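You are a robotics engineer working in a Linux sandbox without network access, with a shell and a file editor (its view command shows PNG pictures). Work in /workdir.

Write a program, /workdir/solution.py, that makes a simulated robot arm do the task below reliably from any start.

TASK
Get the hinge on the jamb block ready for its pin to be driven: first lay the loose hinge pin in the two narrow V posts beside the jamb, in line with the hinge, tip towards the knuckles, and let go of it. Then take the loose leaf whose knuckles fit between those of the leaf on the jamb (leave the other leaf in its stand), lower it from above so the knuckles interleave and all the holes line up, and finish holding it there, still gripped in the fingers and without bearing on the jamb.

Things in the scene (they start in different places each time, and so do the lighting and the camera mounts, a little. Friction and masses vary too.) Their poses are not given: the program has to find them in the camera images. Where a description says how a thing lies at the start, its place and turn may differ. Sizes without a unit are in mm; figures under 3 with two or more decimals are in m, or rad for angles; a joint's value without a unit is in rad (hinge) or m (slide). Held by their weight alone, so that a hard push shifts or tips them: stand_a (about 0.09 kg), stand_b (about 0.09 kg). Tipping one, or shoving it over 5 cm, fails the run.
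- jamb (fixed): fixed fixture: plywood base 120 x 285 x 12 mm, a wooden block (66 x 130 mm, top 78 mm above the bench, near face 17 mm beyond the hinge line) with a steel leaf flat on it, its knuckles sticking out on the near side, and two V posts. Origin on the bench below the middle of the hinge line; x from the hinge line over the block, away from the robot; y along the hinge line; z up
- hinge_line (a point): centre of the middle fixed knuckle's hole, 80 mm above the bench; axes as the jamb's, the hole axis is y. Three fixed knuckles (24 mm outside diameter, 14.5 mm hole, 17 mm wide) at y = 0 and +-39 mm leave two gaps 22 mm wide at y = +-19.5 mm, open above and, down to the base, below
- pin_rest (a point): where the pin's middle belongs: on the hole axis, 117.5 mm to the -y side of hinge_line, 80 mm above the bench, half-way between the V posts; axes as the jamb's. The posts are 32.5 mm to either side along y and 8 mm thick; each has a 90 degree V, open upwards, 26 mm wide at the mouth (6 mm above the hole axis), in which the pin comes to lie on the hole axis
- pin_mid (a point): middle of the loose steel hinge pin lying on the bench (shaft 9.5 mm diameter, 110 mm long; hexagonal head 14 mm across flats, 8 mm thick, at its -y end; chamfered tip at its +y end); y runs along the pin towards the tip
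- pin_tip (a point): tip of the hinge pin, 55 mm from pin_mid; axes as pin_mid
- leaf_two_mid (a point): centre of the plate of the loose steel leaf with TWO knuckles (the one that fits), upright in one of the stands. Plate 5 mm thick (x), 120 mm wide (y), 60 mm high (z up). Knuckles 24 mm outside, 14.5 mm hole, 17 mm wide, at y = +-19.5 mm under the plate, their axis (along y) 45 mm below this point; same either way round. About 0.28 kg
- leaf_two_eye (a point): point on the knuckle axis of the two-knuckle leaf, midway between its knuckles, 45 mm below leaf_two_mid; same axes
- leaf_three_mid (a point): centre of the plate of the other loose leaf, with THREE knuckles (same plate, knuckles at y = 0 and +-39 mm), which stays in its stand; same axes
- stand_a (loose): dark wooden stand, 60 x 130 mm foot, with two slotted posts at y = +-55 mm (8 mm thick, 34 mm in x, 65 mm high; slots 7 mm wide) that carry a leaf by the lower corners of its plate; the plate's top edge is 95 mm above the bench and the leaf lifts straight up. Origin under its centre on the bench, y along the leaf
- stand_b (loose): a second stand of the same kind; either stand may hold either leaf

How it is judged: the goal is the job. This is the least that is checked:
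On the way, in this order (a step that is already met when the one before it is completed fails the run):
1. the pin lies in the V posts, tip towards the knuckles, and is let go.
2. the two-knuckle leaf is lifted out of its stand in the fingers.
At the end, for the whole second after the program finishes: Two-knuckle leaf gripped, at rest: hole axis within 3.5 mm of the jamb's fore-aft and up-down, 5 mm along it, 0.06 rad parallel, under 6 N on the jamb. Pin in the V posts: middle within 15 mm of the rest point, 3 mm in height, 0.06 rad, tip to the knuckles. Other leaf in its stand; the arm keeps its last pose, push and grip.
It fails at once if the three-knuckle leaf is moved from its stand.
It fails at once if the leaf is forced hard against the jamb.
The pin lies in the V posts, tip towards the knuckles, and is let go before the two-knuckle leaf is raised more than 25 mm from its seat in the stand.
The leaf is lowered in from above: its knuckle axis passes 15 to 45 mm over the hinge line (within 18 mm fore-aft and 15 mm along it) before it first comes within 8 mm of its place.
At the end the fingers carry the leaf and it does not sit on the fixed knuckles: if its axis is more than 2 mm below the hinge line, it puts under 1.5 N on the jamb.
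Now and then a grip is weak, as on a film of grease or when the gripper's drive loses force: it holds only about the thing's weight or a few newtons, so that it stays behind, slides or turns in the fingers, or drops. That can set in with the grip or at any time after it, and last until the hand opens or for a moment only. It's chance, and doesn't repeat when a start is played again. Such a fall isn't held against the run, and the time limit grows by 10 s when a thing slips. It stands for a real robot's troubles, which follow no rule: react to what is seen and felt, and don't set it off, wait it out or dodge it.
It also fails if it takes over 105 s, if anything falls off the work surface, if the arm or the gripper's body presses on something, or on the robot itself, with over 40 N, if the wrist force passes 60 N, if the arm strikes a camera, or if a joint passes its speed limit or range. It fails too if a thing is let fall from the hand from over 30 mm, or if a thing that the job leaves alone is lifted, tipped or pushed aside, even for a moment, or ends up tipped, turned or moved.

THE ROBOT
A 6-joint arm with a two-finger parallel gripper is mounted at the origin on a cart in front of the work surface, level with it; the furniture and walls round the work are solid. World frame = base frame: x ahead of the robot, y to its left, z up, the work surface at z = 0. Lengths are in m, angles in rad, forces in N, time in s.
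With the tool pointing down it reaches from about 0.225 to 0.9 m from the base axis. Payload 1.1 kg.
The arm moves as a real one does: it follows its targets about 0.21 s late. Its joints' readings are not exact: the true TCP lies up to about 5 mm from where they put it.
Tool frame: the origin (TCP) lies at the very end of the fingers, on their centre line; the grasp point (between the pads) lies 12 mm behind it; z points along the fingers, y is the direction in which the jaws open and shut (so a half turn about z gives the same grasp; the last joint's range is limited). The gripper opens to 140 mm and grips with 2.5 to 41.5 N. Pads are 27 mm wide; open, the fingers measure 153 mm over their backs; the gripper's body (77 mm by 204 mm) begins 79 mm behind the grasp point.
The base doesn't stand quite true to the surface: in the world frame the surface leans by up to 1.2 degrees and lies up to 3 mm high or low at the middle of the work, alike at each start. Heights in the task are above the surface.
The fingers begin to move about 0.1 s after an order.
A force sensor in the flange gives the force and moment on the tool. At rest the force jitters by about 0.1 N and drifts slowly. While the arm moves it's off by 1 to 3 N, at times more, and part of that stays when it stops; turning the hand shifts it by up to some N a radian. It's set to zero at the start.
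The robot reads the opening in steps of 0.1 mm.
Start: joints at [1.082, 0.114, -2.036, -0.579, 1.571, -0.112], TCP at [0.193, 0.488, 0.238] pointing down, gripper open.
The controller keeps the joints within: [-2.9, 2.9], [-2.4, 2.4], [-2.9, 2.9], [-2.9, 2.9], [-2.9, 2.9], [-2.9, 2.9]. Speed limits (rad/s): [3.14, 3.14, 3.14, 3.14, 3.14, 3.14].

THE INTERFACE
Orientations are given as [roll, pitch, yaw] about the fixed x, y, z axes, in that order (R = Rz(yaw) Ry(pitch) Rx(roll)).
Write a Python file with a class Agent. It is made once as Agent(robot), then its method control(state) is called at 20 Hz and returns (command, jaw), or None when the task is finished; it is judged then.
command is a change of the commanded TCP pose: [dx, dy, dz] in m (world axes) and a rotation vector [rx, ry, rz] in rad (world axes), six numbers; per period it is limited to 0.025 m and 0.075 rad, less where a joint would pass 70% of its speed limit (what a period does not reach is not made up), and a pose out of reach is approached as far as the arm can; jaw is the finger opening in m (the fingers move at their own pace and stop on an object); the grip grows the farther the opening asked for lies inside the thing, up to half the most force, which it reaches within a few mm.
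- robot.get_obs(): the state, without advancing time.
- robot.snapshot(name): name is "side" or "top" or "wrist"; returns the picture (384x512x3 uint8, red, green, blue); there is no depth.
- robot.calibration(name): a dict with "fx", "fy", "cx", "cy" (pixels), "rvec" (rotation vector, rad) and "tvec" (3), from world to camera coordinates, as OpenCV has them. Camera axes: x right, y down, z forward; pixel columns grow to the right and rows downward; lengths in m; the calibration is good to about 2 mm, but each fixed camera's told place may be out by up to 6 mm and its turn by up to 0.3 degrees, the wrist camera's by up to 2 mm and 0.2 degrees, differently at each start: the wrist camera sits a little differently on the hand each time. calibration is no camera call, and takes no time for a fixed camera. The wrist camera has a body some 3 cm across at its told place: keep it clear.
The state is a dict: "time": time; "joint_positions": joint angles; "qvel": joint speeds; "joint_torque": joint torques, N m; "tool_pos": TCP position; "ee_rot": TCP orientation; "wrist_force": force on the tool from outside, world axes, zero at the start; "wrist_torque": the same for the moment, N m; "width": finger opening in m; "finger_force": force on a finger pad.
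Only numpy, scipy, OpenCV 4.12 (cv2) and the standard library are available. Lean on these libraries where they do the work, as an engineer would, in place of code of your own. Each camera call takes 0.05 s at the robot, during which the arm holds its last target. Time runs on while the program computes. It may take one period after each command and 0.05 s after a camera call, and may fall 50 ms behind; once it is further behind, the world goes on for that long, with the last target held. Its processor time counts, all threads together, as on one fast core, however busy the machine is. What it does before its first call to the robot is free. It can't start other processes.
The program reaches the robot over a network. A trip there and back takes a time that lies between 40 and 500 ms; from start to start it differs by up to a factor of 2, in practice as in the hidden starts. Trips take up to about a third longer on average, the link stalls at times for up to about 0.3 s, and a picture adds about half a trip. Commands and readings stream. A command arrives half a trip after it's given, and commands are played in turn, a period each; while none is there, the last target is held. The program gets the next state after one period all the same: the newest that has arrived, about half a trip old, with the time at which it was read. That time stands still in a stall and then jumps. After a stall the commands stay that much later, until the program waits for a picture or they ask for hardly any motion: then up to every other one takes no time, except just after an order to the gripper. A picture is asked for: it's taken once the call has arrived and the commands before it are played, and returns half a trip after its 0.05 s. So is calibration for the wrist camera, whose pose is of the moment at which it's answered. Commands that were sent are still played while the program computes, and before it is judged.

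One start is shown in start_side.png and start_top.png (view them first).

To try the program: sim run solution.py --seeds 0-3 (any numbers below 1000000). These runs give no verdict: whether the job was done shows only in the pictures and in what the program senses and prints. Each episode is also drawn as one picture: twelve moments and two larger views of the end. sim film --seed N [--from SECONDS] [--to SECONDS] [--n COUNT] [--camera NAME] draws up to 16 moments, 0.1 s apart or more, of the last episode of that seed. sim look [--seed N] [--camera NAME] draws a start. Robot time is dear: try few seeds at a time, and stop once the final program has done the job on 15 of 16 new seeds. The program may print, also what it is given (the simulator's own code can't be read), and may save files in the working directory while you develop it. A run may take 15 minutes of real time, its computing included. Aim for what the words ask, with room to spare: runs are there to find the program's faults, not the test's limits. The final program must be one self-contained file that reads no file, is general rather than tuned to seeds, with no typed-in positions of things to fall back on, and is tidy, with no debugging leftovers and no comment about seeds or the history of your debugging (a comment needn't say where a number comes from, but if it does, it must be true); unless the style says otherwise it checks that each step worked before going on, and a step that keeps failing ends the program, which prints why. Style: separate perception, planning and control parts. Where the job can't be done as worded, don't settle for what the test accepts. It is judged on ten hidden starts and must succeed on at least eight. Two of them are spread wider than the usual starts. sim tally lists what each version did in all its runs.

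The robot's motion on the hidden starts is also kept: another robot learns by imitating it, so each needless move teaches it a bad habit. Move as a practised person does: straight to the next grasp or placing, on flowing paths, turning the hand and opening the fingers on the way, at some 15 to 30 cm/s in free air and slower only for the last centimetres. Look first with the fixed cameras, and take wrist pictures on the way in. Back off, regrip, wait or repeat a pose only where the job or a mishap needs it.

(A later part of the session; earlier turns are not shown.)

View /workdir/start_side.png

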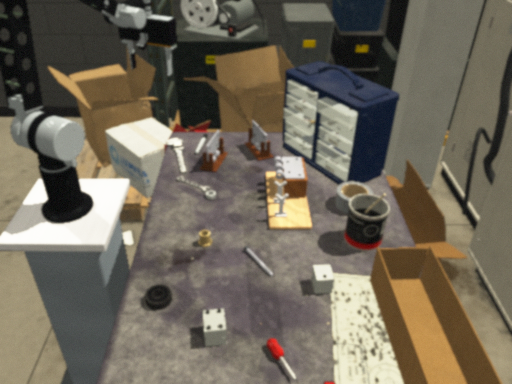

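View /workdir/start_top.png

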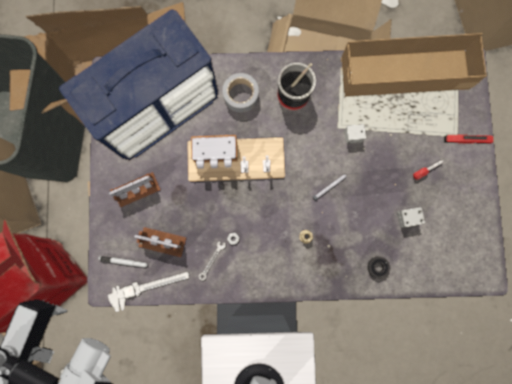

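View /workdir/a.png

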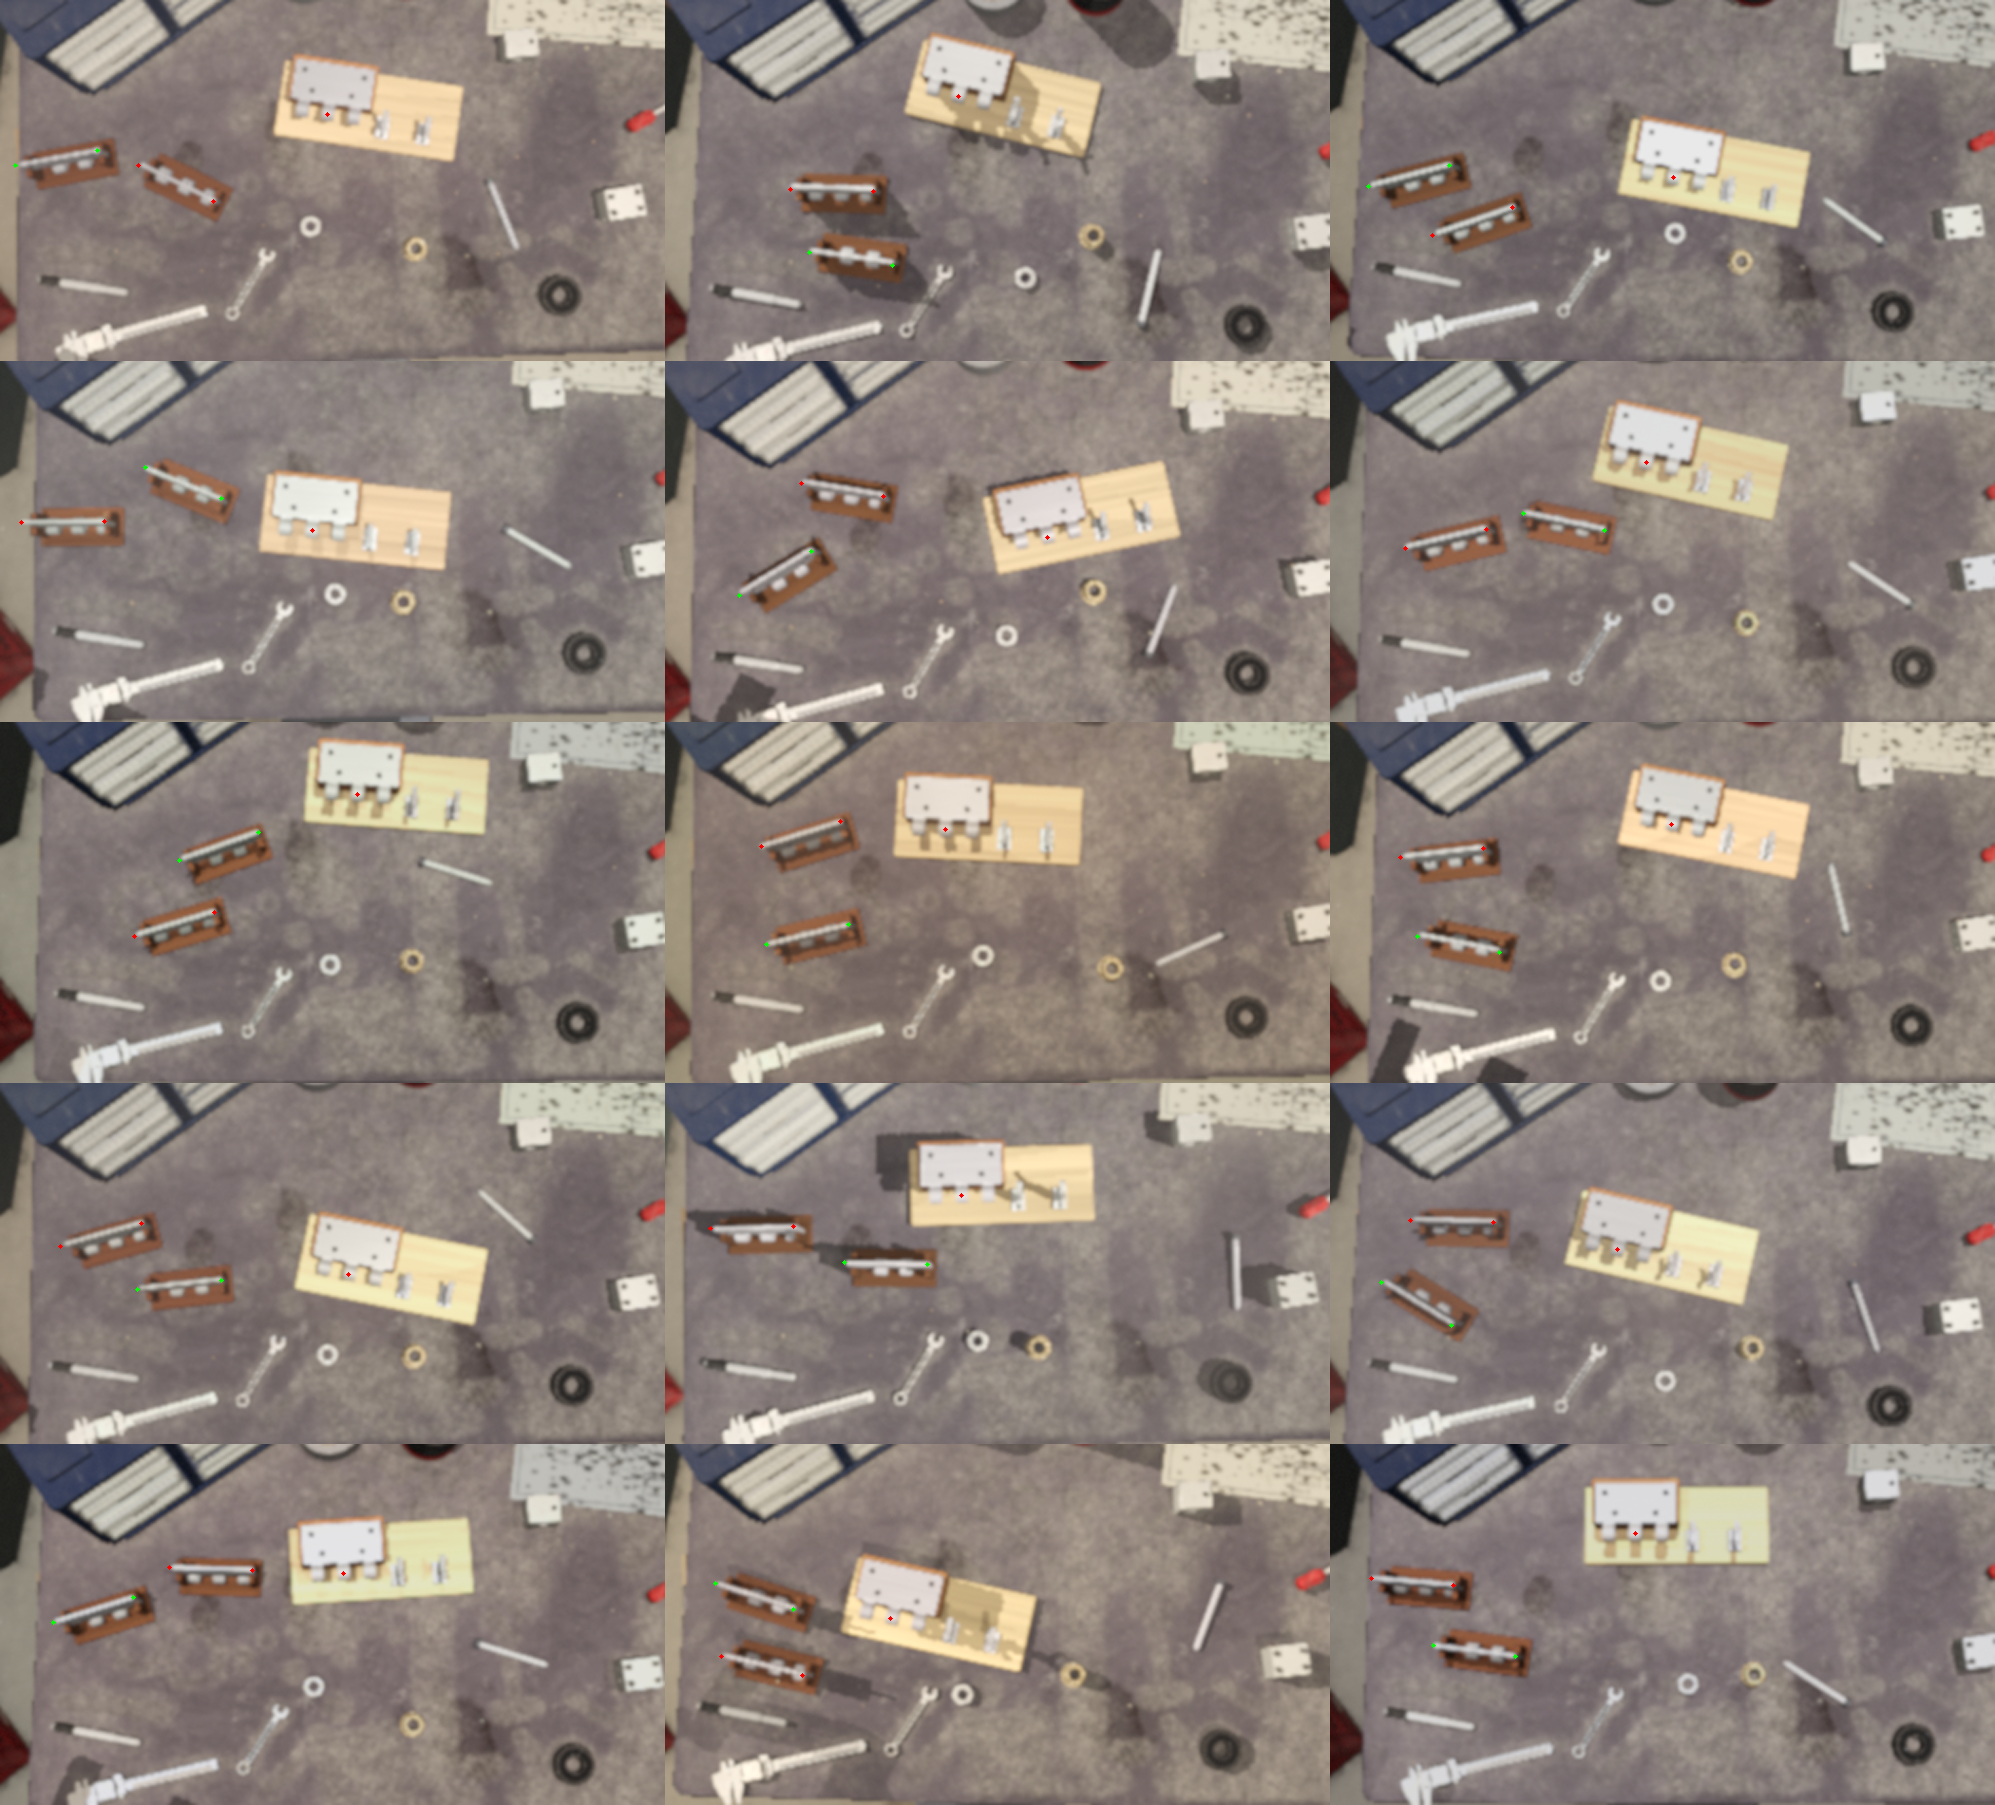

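```bash
cd /workdir; python3 - <<'E'
s=open('src/3_top.py').read()
s=s.replace("""    light = cv2.GaussianBlur(chart.looks[..., 0] - 1.5 * np.maximum(chart.looks[..., 1] - np.median(chart.looks[..., 1]), 0), (0, 0), 0.7)
""","""    brightness, warmth = cv2.split(chart.looks - np.median(chart.looks[::4, ::4], axis=(0, 1)))
    light = cv2.GaussianBlur(brightness - 1.5 * np.maximum(warmth, 0), (0, 0), 0.7)
""")
s=s.replace("ridge, groove = light - np.maximum(left, right),","ridge, groove = light - np.maximum(np.maximum(left, right), -0.3),")
open('src/3_top.py','w').write(s)
E
python3 t3.py | cut -c1-18,88-
cat > src/4_wrist.py <<'E'
# ======================================================================================================
# Perception: measuring with the wrist camera
# ======================================================================================================

class WristView(View):
    """A wrist picture, with the hand that shows in it."""

    def __init__(self, picture, lens, mount, tool, opening):
        super().__init__(picture, lens, tool @ mount)
        self.tool = tool
        self.pads, self.fingers = Body(pads_model(opening), tool), Body(fingers_model(opening), tool)

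    @property
    def hand(self):
        return [self.pads, self.fingers]


def calibrate_mount(view):
    """The camera's true pose on the hand, from where the open finger pads show in its picture."""
    pads, support = refine(view, view.pads, [], view.tool, [2 * MM] * 3 + [0.002] * 3, (7, 4, 2.5, 1.5))
    if support < 0.6:
        raise Mishap("the wrist camera does not show the finger pads")
    return inv(pads.pose) @ view.pose


def measure(view, body, others, doubt, spread):
    """Fit a body that is up to `doubt` to the side of where it is given."""
    others = [*others, *view.hand]
    if doubt:
        shifts = span(doubt, 1.5 * MM)
        body = search(view, body, others, grid(shifts, shifts, span(0.008, 0.008), about_z=span(0.025, 0.025)))
    return refine(view, body, others, body.pose, spread, (5, 3, 2, 1.5))


def measure_pin(view, pin, others):
    pin, _ = measure(view, pin, others, 0.018, (0.01, 0.01, 0.01, 0.002, 0.002, 0.05))
    if head_evidence(view, pin.pose) < 0:
        pin = pin.at(pin.pose @ inv(PIN_ON_BENCH) @ HALF_TURN @ PIN_ON_BENCH)
    return measure(view, pin, others, 0, (0.01, 0.01, 0.01, 0.002, 0.002, 0.05))


def measure_jamb(view, jamb, others, doubt):
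    return measure(view, jamb, others, doubt, (0.01, 0.01, 0.01, 0.01, 0.01, 0.03))


def measure_leaf_in_stand(view, stand):
    leaf = Body(LEAF_TWO, stand.pose @ LEAF_SEAT)
    stand, s1 = measure(view, stand, [leaf], 0.018, (0.01, 0.01, 0.01, 0.01, 0.01, 0.05))
    leaf = leaf.at(stand.pose @ LEAF_SEAT)
    leaf, s2 = measure(view, leaf, [stand], 0, (0.002, 0.003, 0.002, 0.005, 0.03, 0.015))
    return stand, leaf, s1, s2


E
cat > src/5_plan.py <<'E'
# ======================================================================================================
# Planning
# ======================================================================================================

FAST, BRISK, SLOW = 0.28, 0.16, 0.05    # m/s
TURN_RATE = 1.2                         # rad/s
SMOOTHING = 9                           # periods over which speed changes and corners are blended
CRUISE_HEIGHT = 0.135                   # takes the fingertips and the pin over the jamb and the leaves
WRIST_RANGE = 2.7                       # how far the last joint is used either way

# The hand in the frame of the thing it holds: fingers down, wrist camera towards the thing's +y end.
FINGERS_DOWN = from_euler((0, 0, 0), (np.pi, 0, np.pi / 2))
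PIN_GRIP = frame((0, -6 * MM, -3.5 * MM)) @ FINGERS_DOWN
LEAF_GRIP = frame((0, 0, -8 * MM)) @ FINGERS_DOWN


def waypoint(pose):
    """Position, roll, pitch and yaw of a hand pose, with the yaw that the last joint can reach."""
    roll, pitch, yaw = Rotation.from_matrix(pose[:3, :3]).as_euler("xyz")
    middle = shoulder_angle(pose)
    return np.r_[pose[:3, 3], roll % (2 * np.pi), pitch, middle + (yaw - middle + np.pi) % (2 * np.pi) - np.pi]


def shoulder_angle(pose):
    """About where the first joint stands for this hand pose; the last joint is at zero for the same yaw."""
    x, y = pose[:2, 3]
    return np.arctan2(y, x) - np.arcsin(0.059 / np.hypot(x, y))


def smooth_path(start, legs):
    """One hand pose per period through the legs, each (pose, speed), with rounded corners and soft ends."""
    points = np.array([waypoint(start)] + [waypoint(pose) for pose, _ in legs])
    change = np.diff(points, axis=0)
    durations = np.maximum(norm(change[:, :3], axis=1) / [speed for _, speed in legs], norm(change[:, 3:], axis=1) / TURN_RATE)
    times = np.r_[0, np.cumsum(durations + 1e-6)]
    ticks = np.arange(2 - SMOOTHING, np.ceil(times[-1] / PERIOD) + SMOOTHING) * PERIOD
    window = np.hanning(SMOOTHING + 2)[1:-1]
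    path = np.array([np.convolve(np.interp(ticks, times, axis), window / window.sum(), "valid") for axis in points.T])
    return [from_euler(point[:3], point[3:]) for point in path.T]


def at_height(pose, height):
    return raised(pose, max(0, height - pose[2, 3]))


def transfer(start, goal, height=CRUISE_HEIGHT):
    """Legs that rise to a safe height, cross over and come down on the goal."""
    return [(at_height(start, height), BRISK), (at_height(goal, height), FAST), (goal, BRISK)]


def approach(goal, last=0.012):
    """Legs that come straight down on the goal, slowly at the end."""
    return [(raised(goal, last), BRISK), (goal, SLOW)]


def choose_pin_grip(tool, pin, jamb):
    """Of the two ways round to hold the pin, the one in the wrist's range that needs less turning in all."""
    def turning(grip):
        grasp = pin.pose @ grip
        yaws = [waypoint(pose)[5] for pose in (tool, grasp, jamb.pose @ PIN_REST @ grip, jamb.pose @ FINGERS_DOWN)]
        return abs(np.diff(yaws)) @ (0.5, 1, 1) + 100 * (abs(yaws[1] - shoulder_angle(grasp)) > WRIST_RANGE)
    return min((PIN_GRIP, PIN_GRIP @ HALF_TURN), key=turning)


E
cat > src/6_ctl.py <<'E'
# ======================================================================================================
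# Control
# ======================================================================================================

class Arm:
    """The arm's target and latest state. Its generator methods yield one command per period."""

    def __init__(self, robot):
        self.robot = robot
        self.lens = robot.calibration("wrist")
        self.state = robot.get_obs()
        self.target, self.jaw = self.pose, self.state["width"]
        self.mount = inv(self.pose) @ inv(frame(self.lens["tvec"], self.lens["rvec"]))

    @property
    def pose(self):
        return from_euler(self.state["tool_pos"], self.state["ee_rot"])

    def step(self, pose):
        command = np.r_[pose[:3, 3] - self.target[:3, 3], twist(pose @ inv(self.target))[3:]]
        self.target = pose
        return command, self.jaw

    def move(self, legs):
        for pose in smooth_path(self.target, legs):
            yield self.step(pose)

    def hold(self, periods):
        for _ in range(periods):
            yield self.step(self.target)

    def overhead_view(self):
        lens = self.robot.calibration("top")
        return View(self.robot.snapshot("top"), lens, inv(frame(lens["tvec"], lens["rvec"])))

    def wrist_view(self):
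        yield from self.hold(5)
        picture = self.robot.snapshot("wrist")
        self.state = self.robot.get_obs()
        self.target = self.pose
        return WristView(picture, self.lens, self.mount, self.pose, self.state["width"])

    def close_on(self, thickness):
        self.jaw = 0.0
        for _ in range(40):
            yield from self.hold(1)
            if self.state["width"] < thickness + 1.5 * MM and self.state["finger_force"] > 10:
                return
        raise Mishap("no grip")


class Agent:
    def __init__(self, robot):
        self.arm = Arm(robot)
        self.job = self.run()

    def control(self, state):
        self.arm.state = state
        return next(self.job, None)

    def run(self):
        arm = self.arm
        top = arm.overhead_view()
        jamb, stands = find_jamb(top), find_stands(top)
        leaves = [Body(model, stand.pose @ LEAF_SEAT) for model, stand in zip((LEAF_TWO, LEAF_THREE), stands)]
        pin, _ = find_pin(top, [jamb, *stands, *leaves])
        note('top', jamb=jamb, stand=stands[0], other=stands[1], pin=pin)
        grip = choose_pin_grip(arm.target, pin, jamb)
        arm.jaw = 0.07
        yield from arm.move(transfer(arm.target, raised(pin.pose @ grip, 0.06)))
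        view = yield from arm.wrist_view()
        mount = calibrate_mount(view)
        print('mount', show(mount @ inv(arm.mount)))
        arm.mount = mount
        view.pose = view.tool @ mount
        pin, q = measure_pin(view, pin, [jamb])
        note('pin', view, pin=pin, q=q, head=head_evidence(view, pin.pose))
        grip = min((PIN_GRIP, PIN_GRIP @ HALF_TURN), key=lambda g: norm(twist(inv(arm.target) @ pin.pose @ g)[3:]))
        grasp = pin.pose @ inv(PIN_ON_BENCH) @ frame((0, 0, 0.006)) @ grip
        arm.jaw = 0.026
        yield from arm.move(approach(grasp))
        if PROBE:
            view = yield from arm.wrist_view()
            p2, q = measure(view, pin, [jamb], 0, (0.01, 0.01, 0.01, 0.002, 0.002, 0.05))
            note('pin2', view, pin=p2, q=q)
            f0 = arm.state['wrist_force'][2]
            for k in range(14):
                yield arm.step(raised(arm.target, -0.0005))
                yield from arm.hold(13)
                print('probe %.1f %.2f %.2f' % (-.5 * (k + 1), (arm.pose[2, 3] - grasp[2, 3]) * 1e3, arm.state['wrist_force'][2] - f0))
                if arm.state['wrist_force'][2] - f0 > 6: break
            yield from arm.move([(grasp, SLOW)])
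        yield from arm.close_on(PIN_THICKNESS)
        held = inv(arm.pose) @ pin.pose
        place = jamb.pose @ PIN_REST @ grip
        yield from arm.move(transfer(arm.target, raised(place, 0.04), 0.12))
        view = yield from arm.wrist_view()
        pin = pin.at(view.tool @ held)
        jamb, q = measure_jamb(view, jamb, [pin], 0.018)
        p2, q2 = measure(view, pin, [jamb], 0, (0.002, 0.005, 0.002, 0.03, 0.002, 0.01))
        note('posts', view, jamb=jamb, pin=p2, q=q, q2=q2, slid=show(inv(pin.pose) @ p2.pose))
        yield from arm.move(approach(raised(jamb.pose @ PIN_REST @ inv(held), 0.0015)))
        arm.jaw = 0.03
        yield from arm.hold(6)
        stand = stands[0]
        legs = transfer(arm.target, raised(stand.pose @ LEAF_SEAT @ LEAF_GRIP, 0.065))
        path = smooth_path(arm.target, legs)
        for k, pose in enumerate(path):
            if k == 10: arm.jaw = 0.06
            yield arm.step(pose)
        top = arm.overhead_view()
        note('top2', jamb=jamb)
        view = yield from arm.wrist_view()
        stand, leaf, q, q2 = measure_leaf_in_stand(view, stand)
        note('leaf', view, stand=stand, leaf=leaf, q=q, q2=q2, rel=show(inv(stand.pose) @ leaf.pose), two=two_knuckle_evidence(view, leaf.pose, [stand, *view.hand]))
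        arm.jaw = 0.025
        yield from arm.move(approach(leaf.pose @ LEAF_GRIP))
        yield from arm.close_on(PLATE_THICKNESS)
        held = inv(LEAF_GRIP)
        if PROBE:
            view = yield from arm.wrist_view()
            l2, q = measure(view, leaf.at(view.tool @ held), [stand], 0, (0.001, 0.005, 0.005, 0.03, 0.005, 0.005))
            s2, q2 = measure(view, stand, [l2], 0, (0.01, 0.01, 0.01, 0.01, 0.01, 0.05))
            note('leaf2', view, leaf=l2, stand=s2, q=q, q2=q2, slid=show(inv(view.tool @ held) @ l2.pose))
        goal = lambda: jamb.pose @ HINGE_LINE @ inv(LEAF_EYE) @ inv(held)
        yield from arm.move(transfer(arm.target, raised(goal(), 0.035), arm.target[2, 3] + 0.11))
        for name in ('hinge', 'final'):
            view = yield from arm.wrist_view()
            leaf = leaf.at(view.tool @ held)
            pin = pin.at(jamb.pose @ PIN_REST)
            jamb, q = measure_jamb(view, jamb, [leaf, pin], 0.006)
            l2, q2 = measure(view, leaf, [jamb], 0, (0.001, 0.005, 0.005, 0.03, 0.005, 0.005))
            note(name, view, jamb=jamb, leaf=l2, q=q, q2=q2, slid=show(inv(leaf.pose) @ l2.pose), err=show(inv(jamb.pose @ HINGE_LINE) @ leaf.pose @ LEAF_EYE), err2=show(inv(jamb.pose @ HINGE_LINE) @ l2.pose @ LEAF_EYE))
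            if name == 'hinge':
                yield from arm.move(approach(raised(goal(), 0.0007), 0.025))
        if PROBE:
            arm.robot.snapshot('side'); arm.robot.snapshot('top')
            f0 = arm.state['wrist_force'][2]; z0 = arm.pose[2, 3]
            for k in range(14):
                yield arm.step(raised(arm.target, -0.0005))
                yield from arm.hold(13)
                print('probe %.1f %.2f %.2f' % (-.5 * (k + 1), (arm.pose[2, 3] - z0) * 1e3, arm.state['wrist_force'][2] - f0))
                if arm.state['wrist_force'][2] - f0 > 3: break
E
cat > wrap.py <<'E'

# ---- dev recorder
import pickle as _pk, time as _tm
np.set_printoptions(precision=2,suppress=True,linewidth=200)
REC=dict(pics=[],log=[],notes=[])
def show(T):
    return np.r_[T[:3,3]*1e3,np.degrees(Rotation.from_matrix(T[:3,:3]).as_euler('xyz'))]
def note(name,view=None,**k):
    print('%.1f'%REC['now'],name,*['%s=%s'%(a,show(b.pose) if isinstance(b,Body) else np.round(b,2)) for a,b in k.items()])
    REC['notes'].append(dict(name=name,pic=len(REC['pics'])-1,cam=None if view is None else view.pose,tool=getattr(view,'tool',None),**{a:(b.pose if isinstance(b,Body) else b) for a,b in k.items()}))
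class _Rob:
    def __init__(s,r): s.r=r
    def get_obs(s): return s.r.get_obs()
    def calibration(s,n):
        c=s.r.calibration(n);REC[n]=c;return c
    def snapshot(s,n):
        im=s.r.snapshot(n);o=s.r.get_obs();REC['now']=o['time']
        if n!='wrist': REC[n]=s.r.calibration(n)
        REC['pics'].append(dict(cam=n,im=im,obs=o));return im
_A=Agent
class Agent(_A):
    def __init__(s,r):
        REC['now']=0;super().__init__(_Rob(r))
    def control(s,st):
        REC['now']=st['time']
        try: c=super().control(st)
        except Exception:
            import traceback;print(traceback.format_exc());c=None
        REC['log'].append((st,s.arm.target.copy(),s.arm.jaw))
        if c is None:
            f='data/r_%d.pkl'%(_tm.time()*1e5);_pk.dump(REC,open(f,'wb'));print('FILE',f)
        return c
E
cat > run.sh <<'E'
#!/bin/bash
# usage: run.sh seeds [extra python]
cat src/*.py wrap.py > devrun.py; echo "$2" >> devrun.py
sim run devrun.py --seeds $1 > last.txt 2>&1
python3 - <<'P'
import re,os
s=None
for l in open('last.txt'):
    m=re.match(r'seed (\d+):',l)
    if m:s=m[1]
    m=re.search(r'FILE (\S+)',l)
    if m: os.rename(m[1],'data/s%s.pkl'%s)
P
grep -v FILE last.txt
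E
chmod +x run.sh; ./run.sh 0 PROBE=1
```

```text
10 0.11 0.13 0.16  -248.67  110.26] 0.31 0.19
11 0.10 0.12 0.14  -216.22 -104.76] 0.44 0.31
12 0.10 0.12 0.14  -277.6   -37.11] 0.44 0.3
13 0.09 0.11 0.13  -302.33  148.38] 0.47 0.31
14 0.09 0.12 0.13  -235.98 -112.46] 0.46 0.13
15 0.12 0.12 0.17 354.5   12.16] 0.43 0.13
16 0.09 0.12 0.15 -180.2   161.33] 0.31 0.34
17 0.10 0.12 0.13  -278.05   22.94] 0.37 0.03
18 0.10 0.12 0.15  -258.36  -78.18] 0.32 0.01
19 0.11 0.13 0.20  -255.52  -43.44] 0.29 0.06
20 0.11 0.14 0.19  -353.7    89.96] 0.47 0.07
21 0.11 0.13 0.20  -297.08  107.23] 0.36 0.19
22 0.11 0.14 0.21  -261.93  161.76] 0.42 0.33
23 0.11 0.13 0.22  -309.78   67.8 ] 0.6 0.11
24 0.11 0.13 0.20  -217.96  -33.98] 0.43 0.21
25 0.15 0.13 0.20  -267.66 -144.38] 0.48 0.19
26 0.10 0.13 0.20  -249.55  -87.46] 0.23 0.09
27 0.10 0.12 0.20  -276.1    22.13] 0.39 0.07
28 0.11 0.13 0.19  -217.61 -156.44] 0.47 0.05
29 0.11 0.14 0.15 -367.98   94.24] 0.43 0.21
30 0.10 0.13 0.15  -203.42 -139.65] 0.52 0.36
31 0.10 0.13 0.15 331.54   8.61] 0.74 0.35
32 0.11 0.13 0.16  -340.5   -80.57] 0.36 0.21
33 0.10 0.12 0.16  -259.79  159.99] 0.31 0.5
34 0.10 0.13 0.22  -322.    166.49] 0.34 0.27
35 0.11 0.14 0.16  -279.66 -142.66] 0.32 0.19
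36 0.11 0.14 0.18   309.76 -152.19] 0.44 0.77
37 0.11 0.13 0.18 -307.44  108.04] 0.34 0.31
38 0.11 0.12 0.19  -220.9     6.12] 0.33 0.27
39 0.10 0.12 0.15  -283.27   81.2 ] 0.33 0.39
seed 0: ran (36.96 s, 1.23 s of it while the program computed)
  peaks (forces smoothed over 0.04 s; joint_speed as a share of its limit): {'wrist_N': 46.73, 'joint_speed': 0.36}
  printed:
    0.6 top jamb=[630.55 -22.87   0.03   0.08   0.02 -14.31] stand=[487.48 396.57   0.14  -0.     0.    30.29] other=[561.28 249.09  -0.05   0.01   0.01 -18.82] pin=[ 462.52 -231.69    5.91   -1.26    0.01  176.07]
    mount [ 1.73  0.36  2.   -0.15 -0.   -0.1 ]
    5.7 pin pin=[ 456.65 -233.8     2.89   -1.26    0.02  176.55] q=0.92 head=0.3
    7.6 pin2 pin=[ 456.72 -233.84    2.82   -1.26    0.02  176.53] q=1.0
    probe -0.5 -1.09 0.08
    probe -1.0 -1.60 0.34
    probe -1.5 -2.12 0.12
    probe -2.0 -2.63 0.34
    probe -2.5 -2.92 3.58
    probe -3.0 -3.01 11.75
    17.3 posts jamb=[622.28 -23.99  -4.16   0.57   1.08 -13.21] pin=[ 600.84 -136.87  120.46   -1.69    0.06  -14.44] q=0.87 q2=0.85 slid=[ 0.08  0.18  0.04 -0.5   0.   -0.01]
    22.0 top2 jamb=[622.28 -23.99  -4.16   0.57   1.08 -13.21]
    22.7 leaf stand=[482.01 391.22   2.44   0.86  -0.04  30.86] leaf=[482.42 390.01  67.45   0.61  -0.23  30.96] q=0.79 q2=0.88 rel=[-0.22 -0.27 65.02 -0.26 -0.19  0.11] two=1.02
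    25.3 leaf2 leaf=[482.71 389.24  63.09  -0.11  -0.64  31.25] stand=[482.07 391.13   2.45   0.7   -0.23  30.86] q=0.94 q2=0.96 slid=[-0.51 -0.9  -4.61 -0.72 -0.35  0.29]
    29.0 hinge jamb=[623.85 -26.13  -3.68   0.74   1.06 -13.62] leaf=[632.2  -24.46 161.15   1.64   0.43 -12.89] q=0.85 q2=0.57 slid=[ 1.04  1.14 -4.8   0.81  0.66  0.24] err=[ 4.53  4.64 44.66  0.07 -1.29  0.51] err2=[ 5.14  6.43 39.89  0.88 -0.62  0.74]
    30.9 final jamb=[623.39 -26.04  -4.2    0.7    1.14 -13.61] leaf=[633.81 -29.8  130.52   0.48  -0.63 -13.51] q=0.85 q2=0.84 slid=[-0.69  1.68 -0.63 -0.26 -0.27  0.28] err=[10.17 -1.19 10.58  0.04 -1.5  -0.15] err2=[ 9.71  0.29  9.94 -0.22 -1.77  0.12]
    probe -0.5 -0.06 2.69
    probe -1.0 -1.03 0.27
    probe -1.5 -1.05 2.97
    probe -2.0 -2.07 0.48
    probe -2.5 -2.08 3.19
seed 0 drawn, picture: /workdir/pics/film_6_0.png
1 run
```

```bash
cd /workdir; cat > lg.py <<'E'
exec(open('dev2.py').read())
import sys
d=pickle.load(open(f'data/s{sys.argv[1]}.pkl','rb'));a,b=map(float,sys.argv[2:4]);k=int(sys.argv[4]) if len(sys.argv)>4 else 2
print([round(p['obs']['time'],2) for p in d['pics']])
for st,T,j in d['log'][::k]:
    if a<=st['time']<=b: print('%.2f'%st['time'],T[:3,3]*1e3,st['tool_pos']*1e3,'F',st['wrist_force'],st['wrist_torque'],'w %.1f/%.1f ff %.1f'%(st['width']*1e3,j*1e3,st['finger_force']))
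E
python3 lg.py 0 24 32.5
cat > ov.py <<'E'
exec(open('dev2.py').read())
import sys
ims=[];names=sys.argv[2].split(',') if len(sys.argv)>2 else None
K=int(sys.argv[3]) if len(sys.argv)>3 else 3
for s in sys.argv[1].split(','):
  d=pickle.load(open(f'data/s{s}.pkl','rb'))
  for n in d['notes']:
    if n['cam'] is None or (names and n['name'] not in names): continue
    p=d['pics'][n['pic']]
    if n['tool'] is None: v=View(p['im'],d[p['cam']],n['cam']);hand=[]
    else: v=WristView(p['im'],d['wrist'],inv(n['tool'])@n['cam'],n['tool'],p['obs']['width']);hand=v.hand
    B=[Body(m,n[k]) for k,m in dict(jamb=JAMB,pin=PIN,leaf=LEAF_TWO,stand=STAND).items() if k in n]
    o=draw(v,p['im'],B,hand,k=K).copy();cv2.putText(o,s+n['name'],(2,14),0,.5,(0,255,255));ims.append(o)
tile(ims)
E
python3 ov.py 0
```

View /workdir/a.png

```text
[0.63, 5.66, 7.58, 17.27, 21.96, 22.73, 25.29, 28.96, 30.87, 31.44, 31.82]
24.06 [482.41 390.1   59.45] [482.31 390.59  65.56] F [-7.77 -1.98 -0.98] [-0.09  0.26  0.02] w 25.1/0.0 ff 0.0
24.06 [482.41 390.1   59.45] [482.31 390.59  65.56] F [-7.77 -1.98 -0.98] [-0.09  0.26  0.02] w 25.1/0.0 ff 0.0
24.27 [482.41 390.1   59.45] [482.52 390.31  60.83] F [-7.3  -2.05  0.3 ] [-0.07  0.26  0.02] w 25.1/0.0 ff 0.0
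24.37 [482.41 390.1   59.45] [482.59 390.29  60.3 ] F [-7.39 -2.16  0.44] [-0.09  0.25  0.  ] w 14.7/0.0 ff 0.0
24.49 [482.41 390.1   59.45] [482.64 390.3   60.11] F [-8.36 -2.79  2.03] [-0.2   0.46  0.  ] w 4.9/0.0 ff 20.7
24.60 [482.41 390.1   59.45] [482.69 390.34  60.11] F [-8.51 -2.75  2.74] [-0.23  0.49 -0.  ] w 4.9/0.0 ff 20.7
24.68 [482.41 390.1   59.45] [482.71 390.35  60.05] F [-8.67 -2.6   2.87] [-0.21  0.48 -0.02] w 4.9/0.0 ff 20.7
25.34 [482.68 390.32  60.56] [482.68 390.33  59.71] F [-7.66 -1.77  2.69] [-0.03  0.19  0.  ] w 4.9/0.0 ff 20.8
25.42 [482.68 390.32  65.52] [482.68 390.32  59.7 ] F [-7.2  -1.52  2.66] [ 0.04  0.13 -0.  ] w 4.9/0.0 ff 20.8
25.50 [482.68 390.32  76.56] [482.67 390.31  59.67] F [-7.32 -1.2   2.6 ] [0.07 0.14 0.01] w 4.9/0.0 ff 20.7
25.60 [482.68 390.32  91.71] [482.68 390.31  59.68] F [-7.37 -1.52  2.76] [0.08 0.15 0.01] w 4.9/0.0 ff 20.7
25.68 [482.68 390.32 107.71] [482.66 390.3   59.66] F [-7.2  -1.25  2.62] [ 0.08  0.1  -0.01] w 4.9/0.0 ff 20.8
25.78 [482.68 390.32 123.71] [482.58 390.23  59.65] F [-6.83 -1.17  2.35] [ 0.08  0.08 -0.  ] w 4.9/0.0 ff 20.8
25.78 [482.7  390.26 139.67] [482.58 390.23  59.65] F [-6.83 -1.17  2.35] [ 0.08  0.08 -0.  ] w 4.9/0.0 ff 20.8
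26.02 [483.41 388.17 154.41] [479.82 388.43  70.17] F [-8.35 -2.09 -3.1 ] [-0.09  0.32 -0.  ] w 4.9/0.0 ff 20.8
26.11 [486.63 378.7  164.69] [481.04 389.22  80.28] F [-7.12 -2.44 -3.43] [-0.05  0.2  -0.  ] w 4.9/0.0 ff 20.7
26.23 [493.21 359.37 169.02] [481.84 389.75  89.58] F [-7.84 -1.97 -4.24] [-0.08  0.24 -0.  ] w 4.9/0.0 ff 20.8
26.32 [501.84 333.99 169.71] [481.33 389.41  96.51] F [-8.18 -2.41 -4.48] [-0.09  0.3   0.01] w 4.9/0.0 ff 20.8
26.44 [510.85 307.48 169.71] [481.95 389.83 113.69] F [-7.37 -2.52 -3.72] [-0.06  0.24  0.01] w 4.9/0.0 ff 20.7
26.52 [519.87 280.97 169.71] [482.23 389.97 126.54] F [-7.67 -0.75 -4.29] [-0.03  0.27  0.  ] w 4.9/0.0 ff 20.8
26.62 [528.89 254.46 169.71] [482.85 388.83 141.65] F [-8.74 -1.04 -3.42] [-0.    0.29  0.  ] w 4.9/0.0 ff 20.7
26.73 [537.9  227.95 169.71] [485.2  382.71 155.39] F [-8.15 -1.52 -3.18] [ 0.04  0.29 -0.  ] w 4.9/0.0 ff 20.7
26.84 [546.92 201.45 169.71] [491.33 368.24 164.65] F [-9.75 -0.53 -2.57] [0.04 0.29 0.01] w 4.9/0.0 ff 20.7
26.92 [555.94 174.94 169.71] [496.54 353.06 167.46] F [-7.63 -0.18 -3.62] [0.02 0.28 0.  ] w 4.9/0.0 ff 20.7
26.92 [564.95 148.43 169.71] [496.54 353.06 167.46] F [-7.63 -0.18 -3.62] [0.02 0.28 0.  ] w 4.9/0.0 ff 20.7
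27.13 [573.97 121.92 169.71] [514.25 299.45 169.37] F [-6.34 -0.63 -2.77] [-0.03  0.24 -0.01] w 4.9/0.0 ff 20.7
27.20 [582.99  95.41 169.71] [519.98 281.99 169.38] F [-7.56 -0.92 -2.95] [-0.03  0.23 -0.01] w 4.9/0.0 ff 20.7
27.34 [592.    68.9  169.71] [532.69 244.69 169.56] F [-5.85  0.97 -3.38] [0.01 0.2  0.  ] w 4.9/0.0 ff 20.7
27.44 [601.02  42.39 169.71] [541.73 218.28 169.65] F [-5.6  -0.49 -3.3 ] [-0.01  0.19  0.  ] w 4.9/0.0 ff 20.7
27.54 [609.96  16.11 169.57] [551.05 191.9  169.89] F [-4.19  0.35 -3.4 ] [0.02 0.16 0.  ] w 4.9/0.0 ff 20.7
27.59 [617.71  -6.68 167.35] [555.31 178.6  169.76] F [-5.02  1.47 -2.86] [0.02 0.15 0.  ] w 4.9/0.0 ff 20.7
27.68 [622.45 -20.6  160.82] [562.   156.41 169.71] F [-5.38  0.6  -4.4 ] [-0.02  0.16  0.  ] w 4.9/0.0 ff 20.7
27.82 [624.02 -25.22 152.96] [574.77 118.94 170.11] F [-3.31  1.19 -3.3 ] [ 0.02  0.11 -0.  ] w 4.9/0.0 ff 20.7
27.90 [624.16 -25.63 148.58] [582.22  96.88 170.11] F [-2.53 -0.63 -3.61] [ 0.   0.1 -0. ] w 4.9/0.0 ff 20.7
28.03 [624.16 -25.63 147.81] [594.15  61.58 170.07] F [-2.7   0.97 -2.38] [0.02 0.1  0.  ] w 4.9/0.0 ff 20.7
28.12 [624.16 -25.63 147.81] [601.6   39.68 170.02] F [-2.96  0.79 -3.05] [0.   0.09 0.  ] w 4.9/0.0 ff 20.7
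28.23 [624.16 -25.63 147.81] [610.68  13.07 168.92] F [-2.56  0.21 -2.75] [-0.08  0.03  0.02] w 4.9/0.0 ff 20.7
28.31 [630.91 -25.31 157.78] [615.95  -3.45 165.9 ] F [-2.11 -0.24 -2.66] [-0.11  0.01  0.  ] w 4.9/0.0 ff 20.7
29.21 [630.27 -25.65 155.49] [631.01 -25.3  157.9 ] F [-4.51  3.04 20.13] [0.7  0.85 0.04] w 5.0/0.0 ff 21.0
29.31 [628.57 -26.55 148.95] [631.02 -25.31 157.91] F [-4.56  3.1  20.3 ] [0.7  0.87 0.04] w 5.0/0.0 ff 21.0
29.40 [626.68 -27.55 140.22] [631.02 -25.31 157.91] F [-4.49  2.91 20.22] [0.7  0.86 0.04] w 5.0/0.0 ff 21.0
29.50 [625.73 -28.05 133.02] [631.02 -25.32 157.91] F [-4.57  3.21 20.36] [0.73 0.85 0.04] w 5.0/0.0 ff 21.0
29.57 [625.6  -28.12 127.7 ] [631.06 -25.32 157.9 ] F [-4.73  2.83 20.56] [0.71 0.89 0.04] w 5.0/0.0 ff 21.0
29.62 [625.6  -28.12 122.73] [631.22 -25.38 157.88] F [-4.64  3.21 21.37] [0.74 0.89 0.05] w 5.0/0.0 ff 21.1
29.73 [625.6  -28.12 118.25] [632.24 -25.9  157.65] F [-4.29  3.14 26.48] [0.69 0.79 0.05] w 5.3/0.0 ff 21.2
29.90 [625.6  -28.12 115.29] [637.6  -27.93 156.49] F [-0.51  3.29 42.34] [ 0.73 -0.12 -0.01] w 6.5/0.0 ff 22.2
30.00 [625.6  -28.12 114.15] [641.01 -29.37 154.75] F [ 2.28  1.97 46.7 ] [ 0.49 -0.7  -0.  ] w 7.5/0.0 ff 22.9
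30.10 [625.6  -28.12 113.99] [640.56 -30.14 148.68] F [-0.56  1.07 46.51] [ 0.42 -0.07 -0.  ] w 8.2/0.0 ff 22.9
30.15 [625.6  -28.12 113.99] [640.04 -30.34 145.29] F [-1.32  1.31 46.57] [0.44 0.24 0.01] w 8.6/0.0 ff 22.9
30.15 [625.6  -28.12 113.99] [640.04 -30.34 145.29] F [-1.32  1.31 46.57] [0.44 0.24 0.01] w 8.6/0.0 ff 22.9
30.40 [634.15 -31.51 122.63] [633.99 -31.59 125.32] F [-2.07  3.64 21.15] [ 0.6  -0.29  0.21] w 5.0/0.0 ff 21.3
31.82 [634.15 -31.51 122.63] [634.16 -31.5  123.09] F [-6.07  0.61 38.9 ] [0.18 0.97 0.03] w 4.9/0.0 ff 20.8
32.04 [634.15 -31.51 122.63] [634.16 -31.5  123.09] F [-6.06  0.69 38.6 ] [0.2  0.99 0.03] w 4.9/0.0 ff 20.8
32.18 [634.15 -31.51 122.63] [634.16 -31.51 123.09] F [-6.07  0.5  38.84] [0.17 0.99 0.01] w 4.9/0.0 ff 20.8
32.23 [634.15 -31.51 122.63] [634.17 -31.51 123.09] F [-6.34  0.68 38.93] [0.16 0.99 0.03] w 4.9/0.0 ff 20.8
32.38 [634.15 -31.51 122.63] [634.23 -31.52 123.08] F [-7.89  0.75 41.15] [0.21 1.36 0.02] w 4.9/0.0 ff 20.8
32.48 [634.15 -31.51 122.63] [634.23 -31.52 123.08] F [-8.01  0.87 41.28] [0.22 1.41 0.02] w 4.9/0.0 ff 20.8
```

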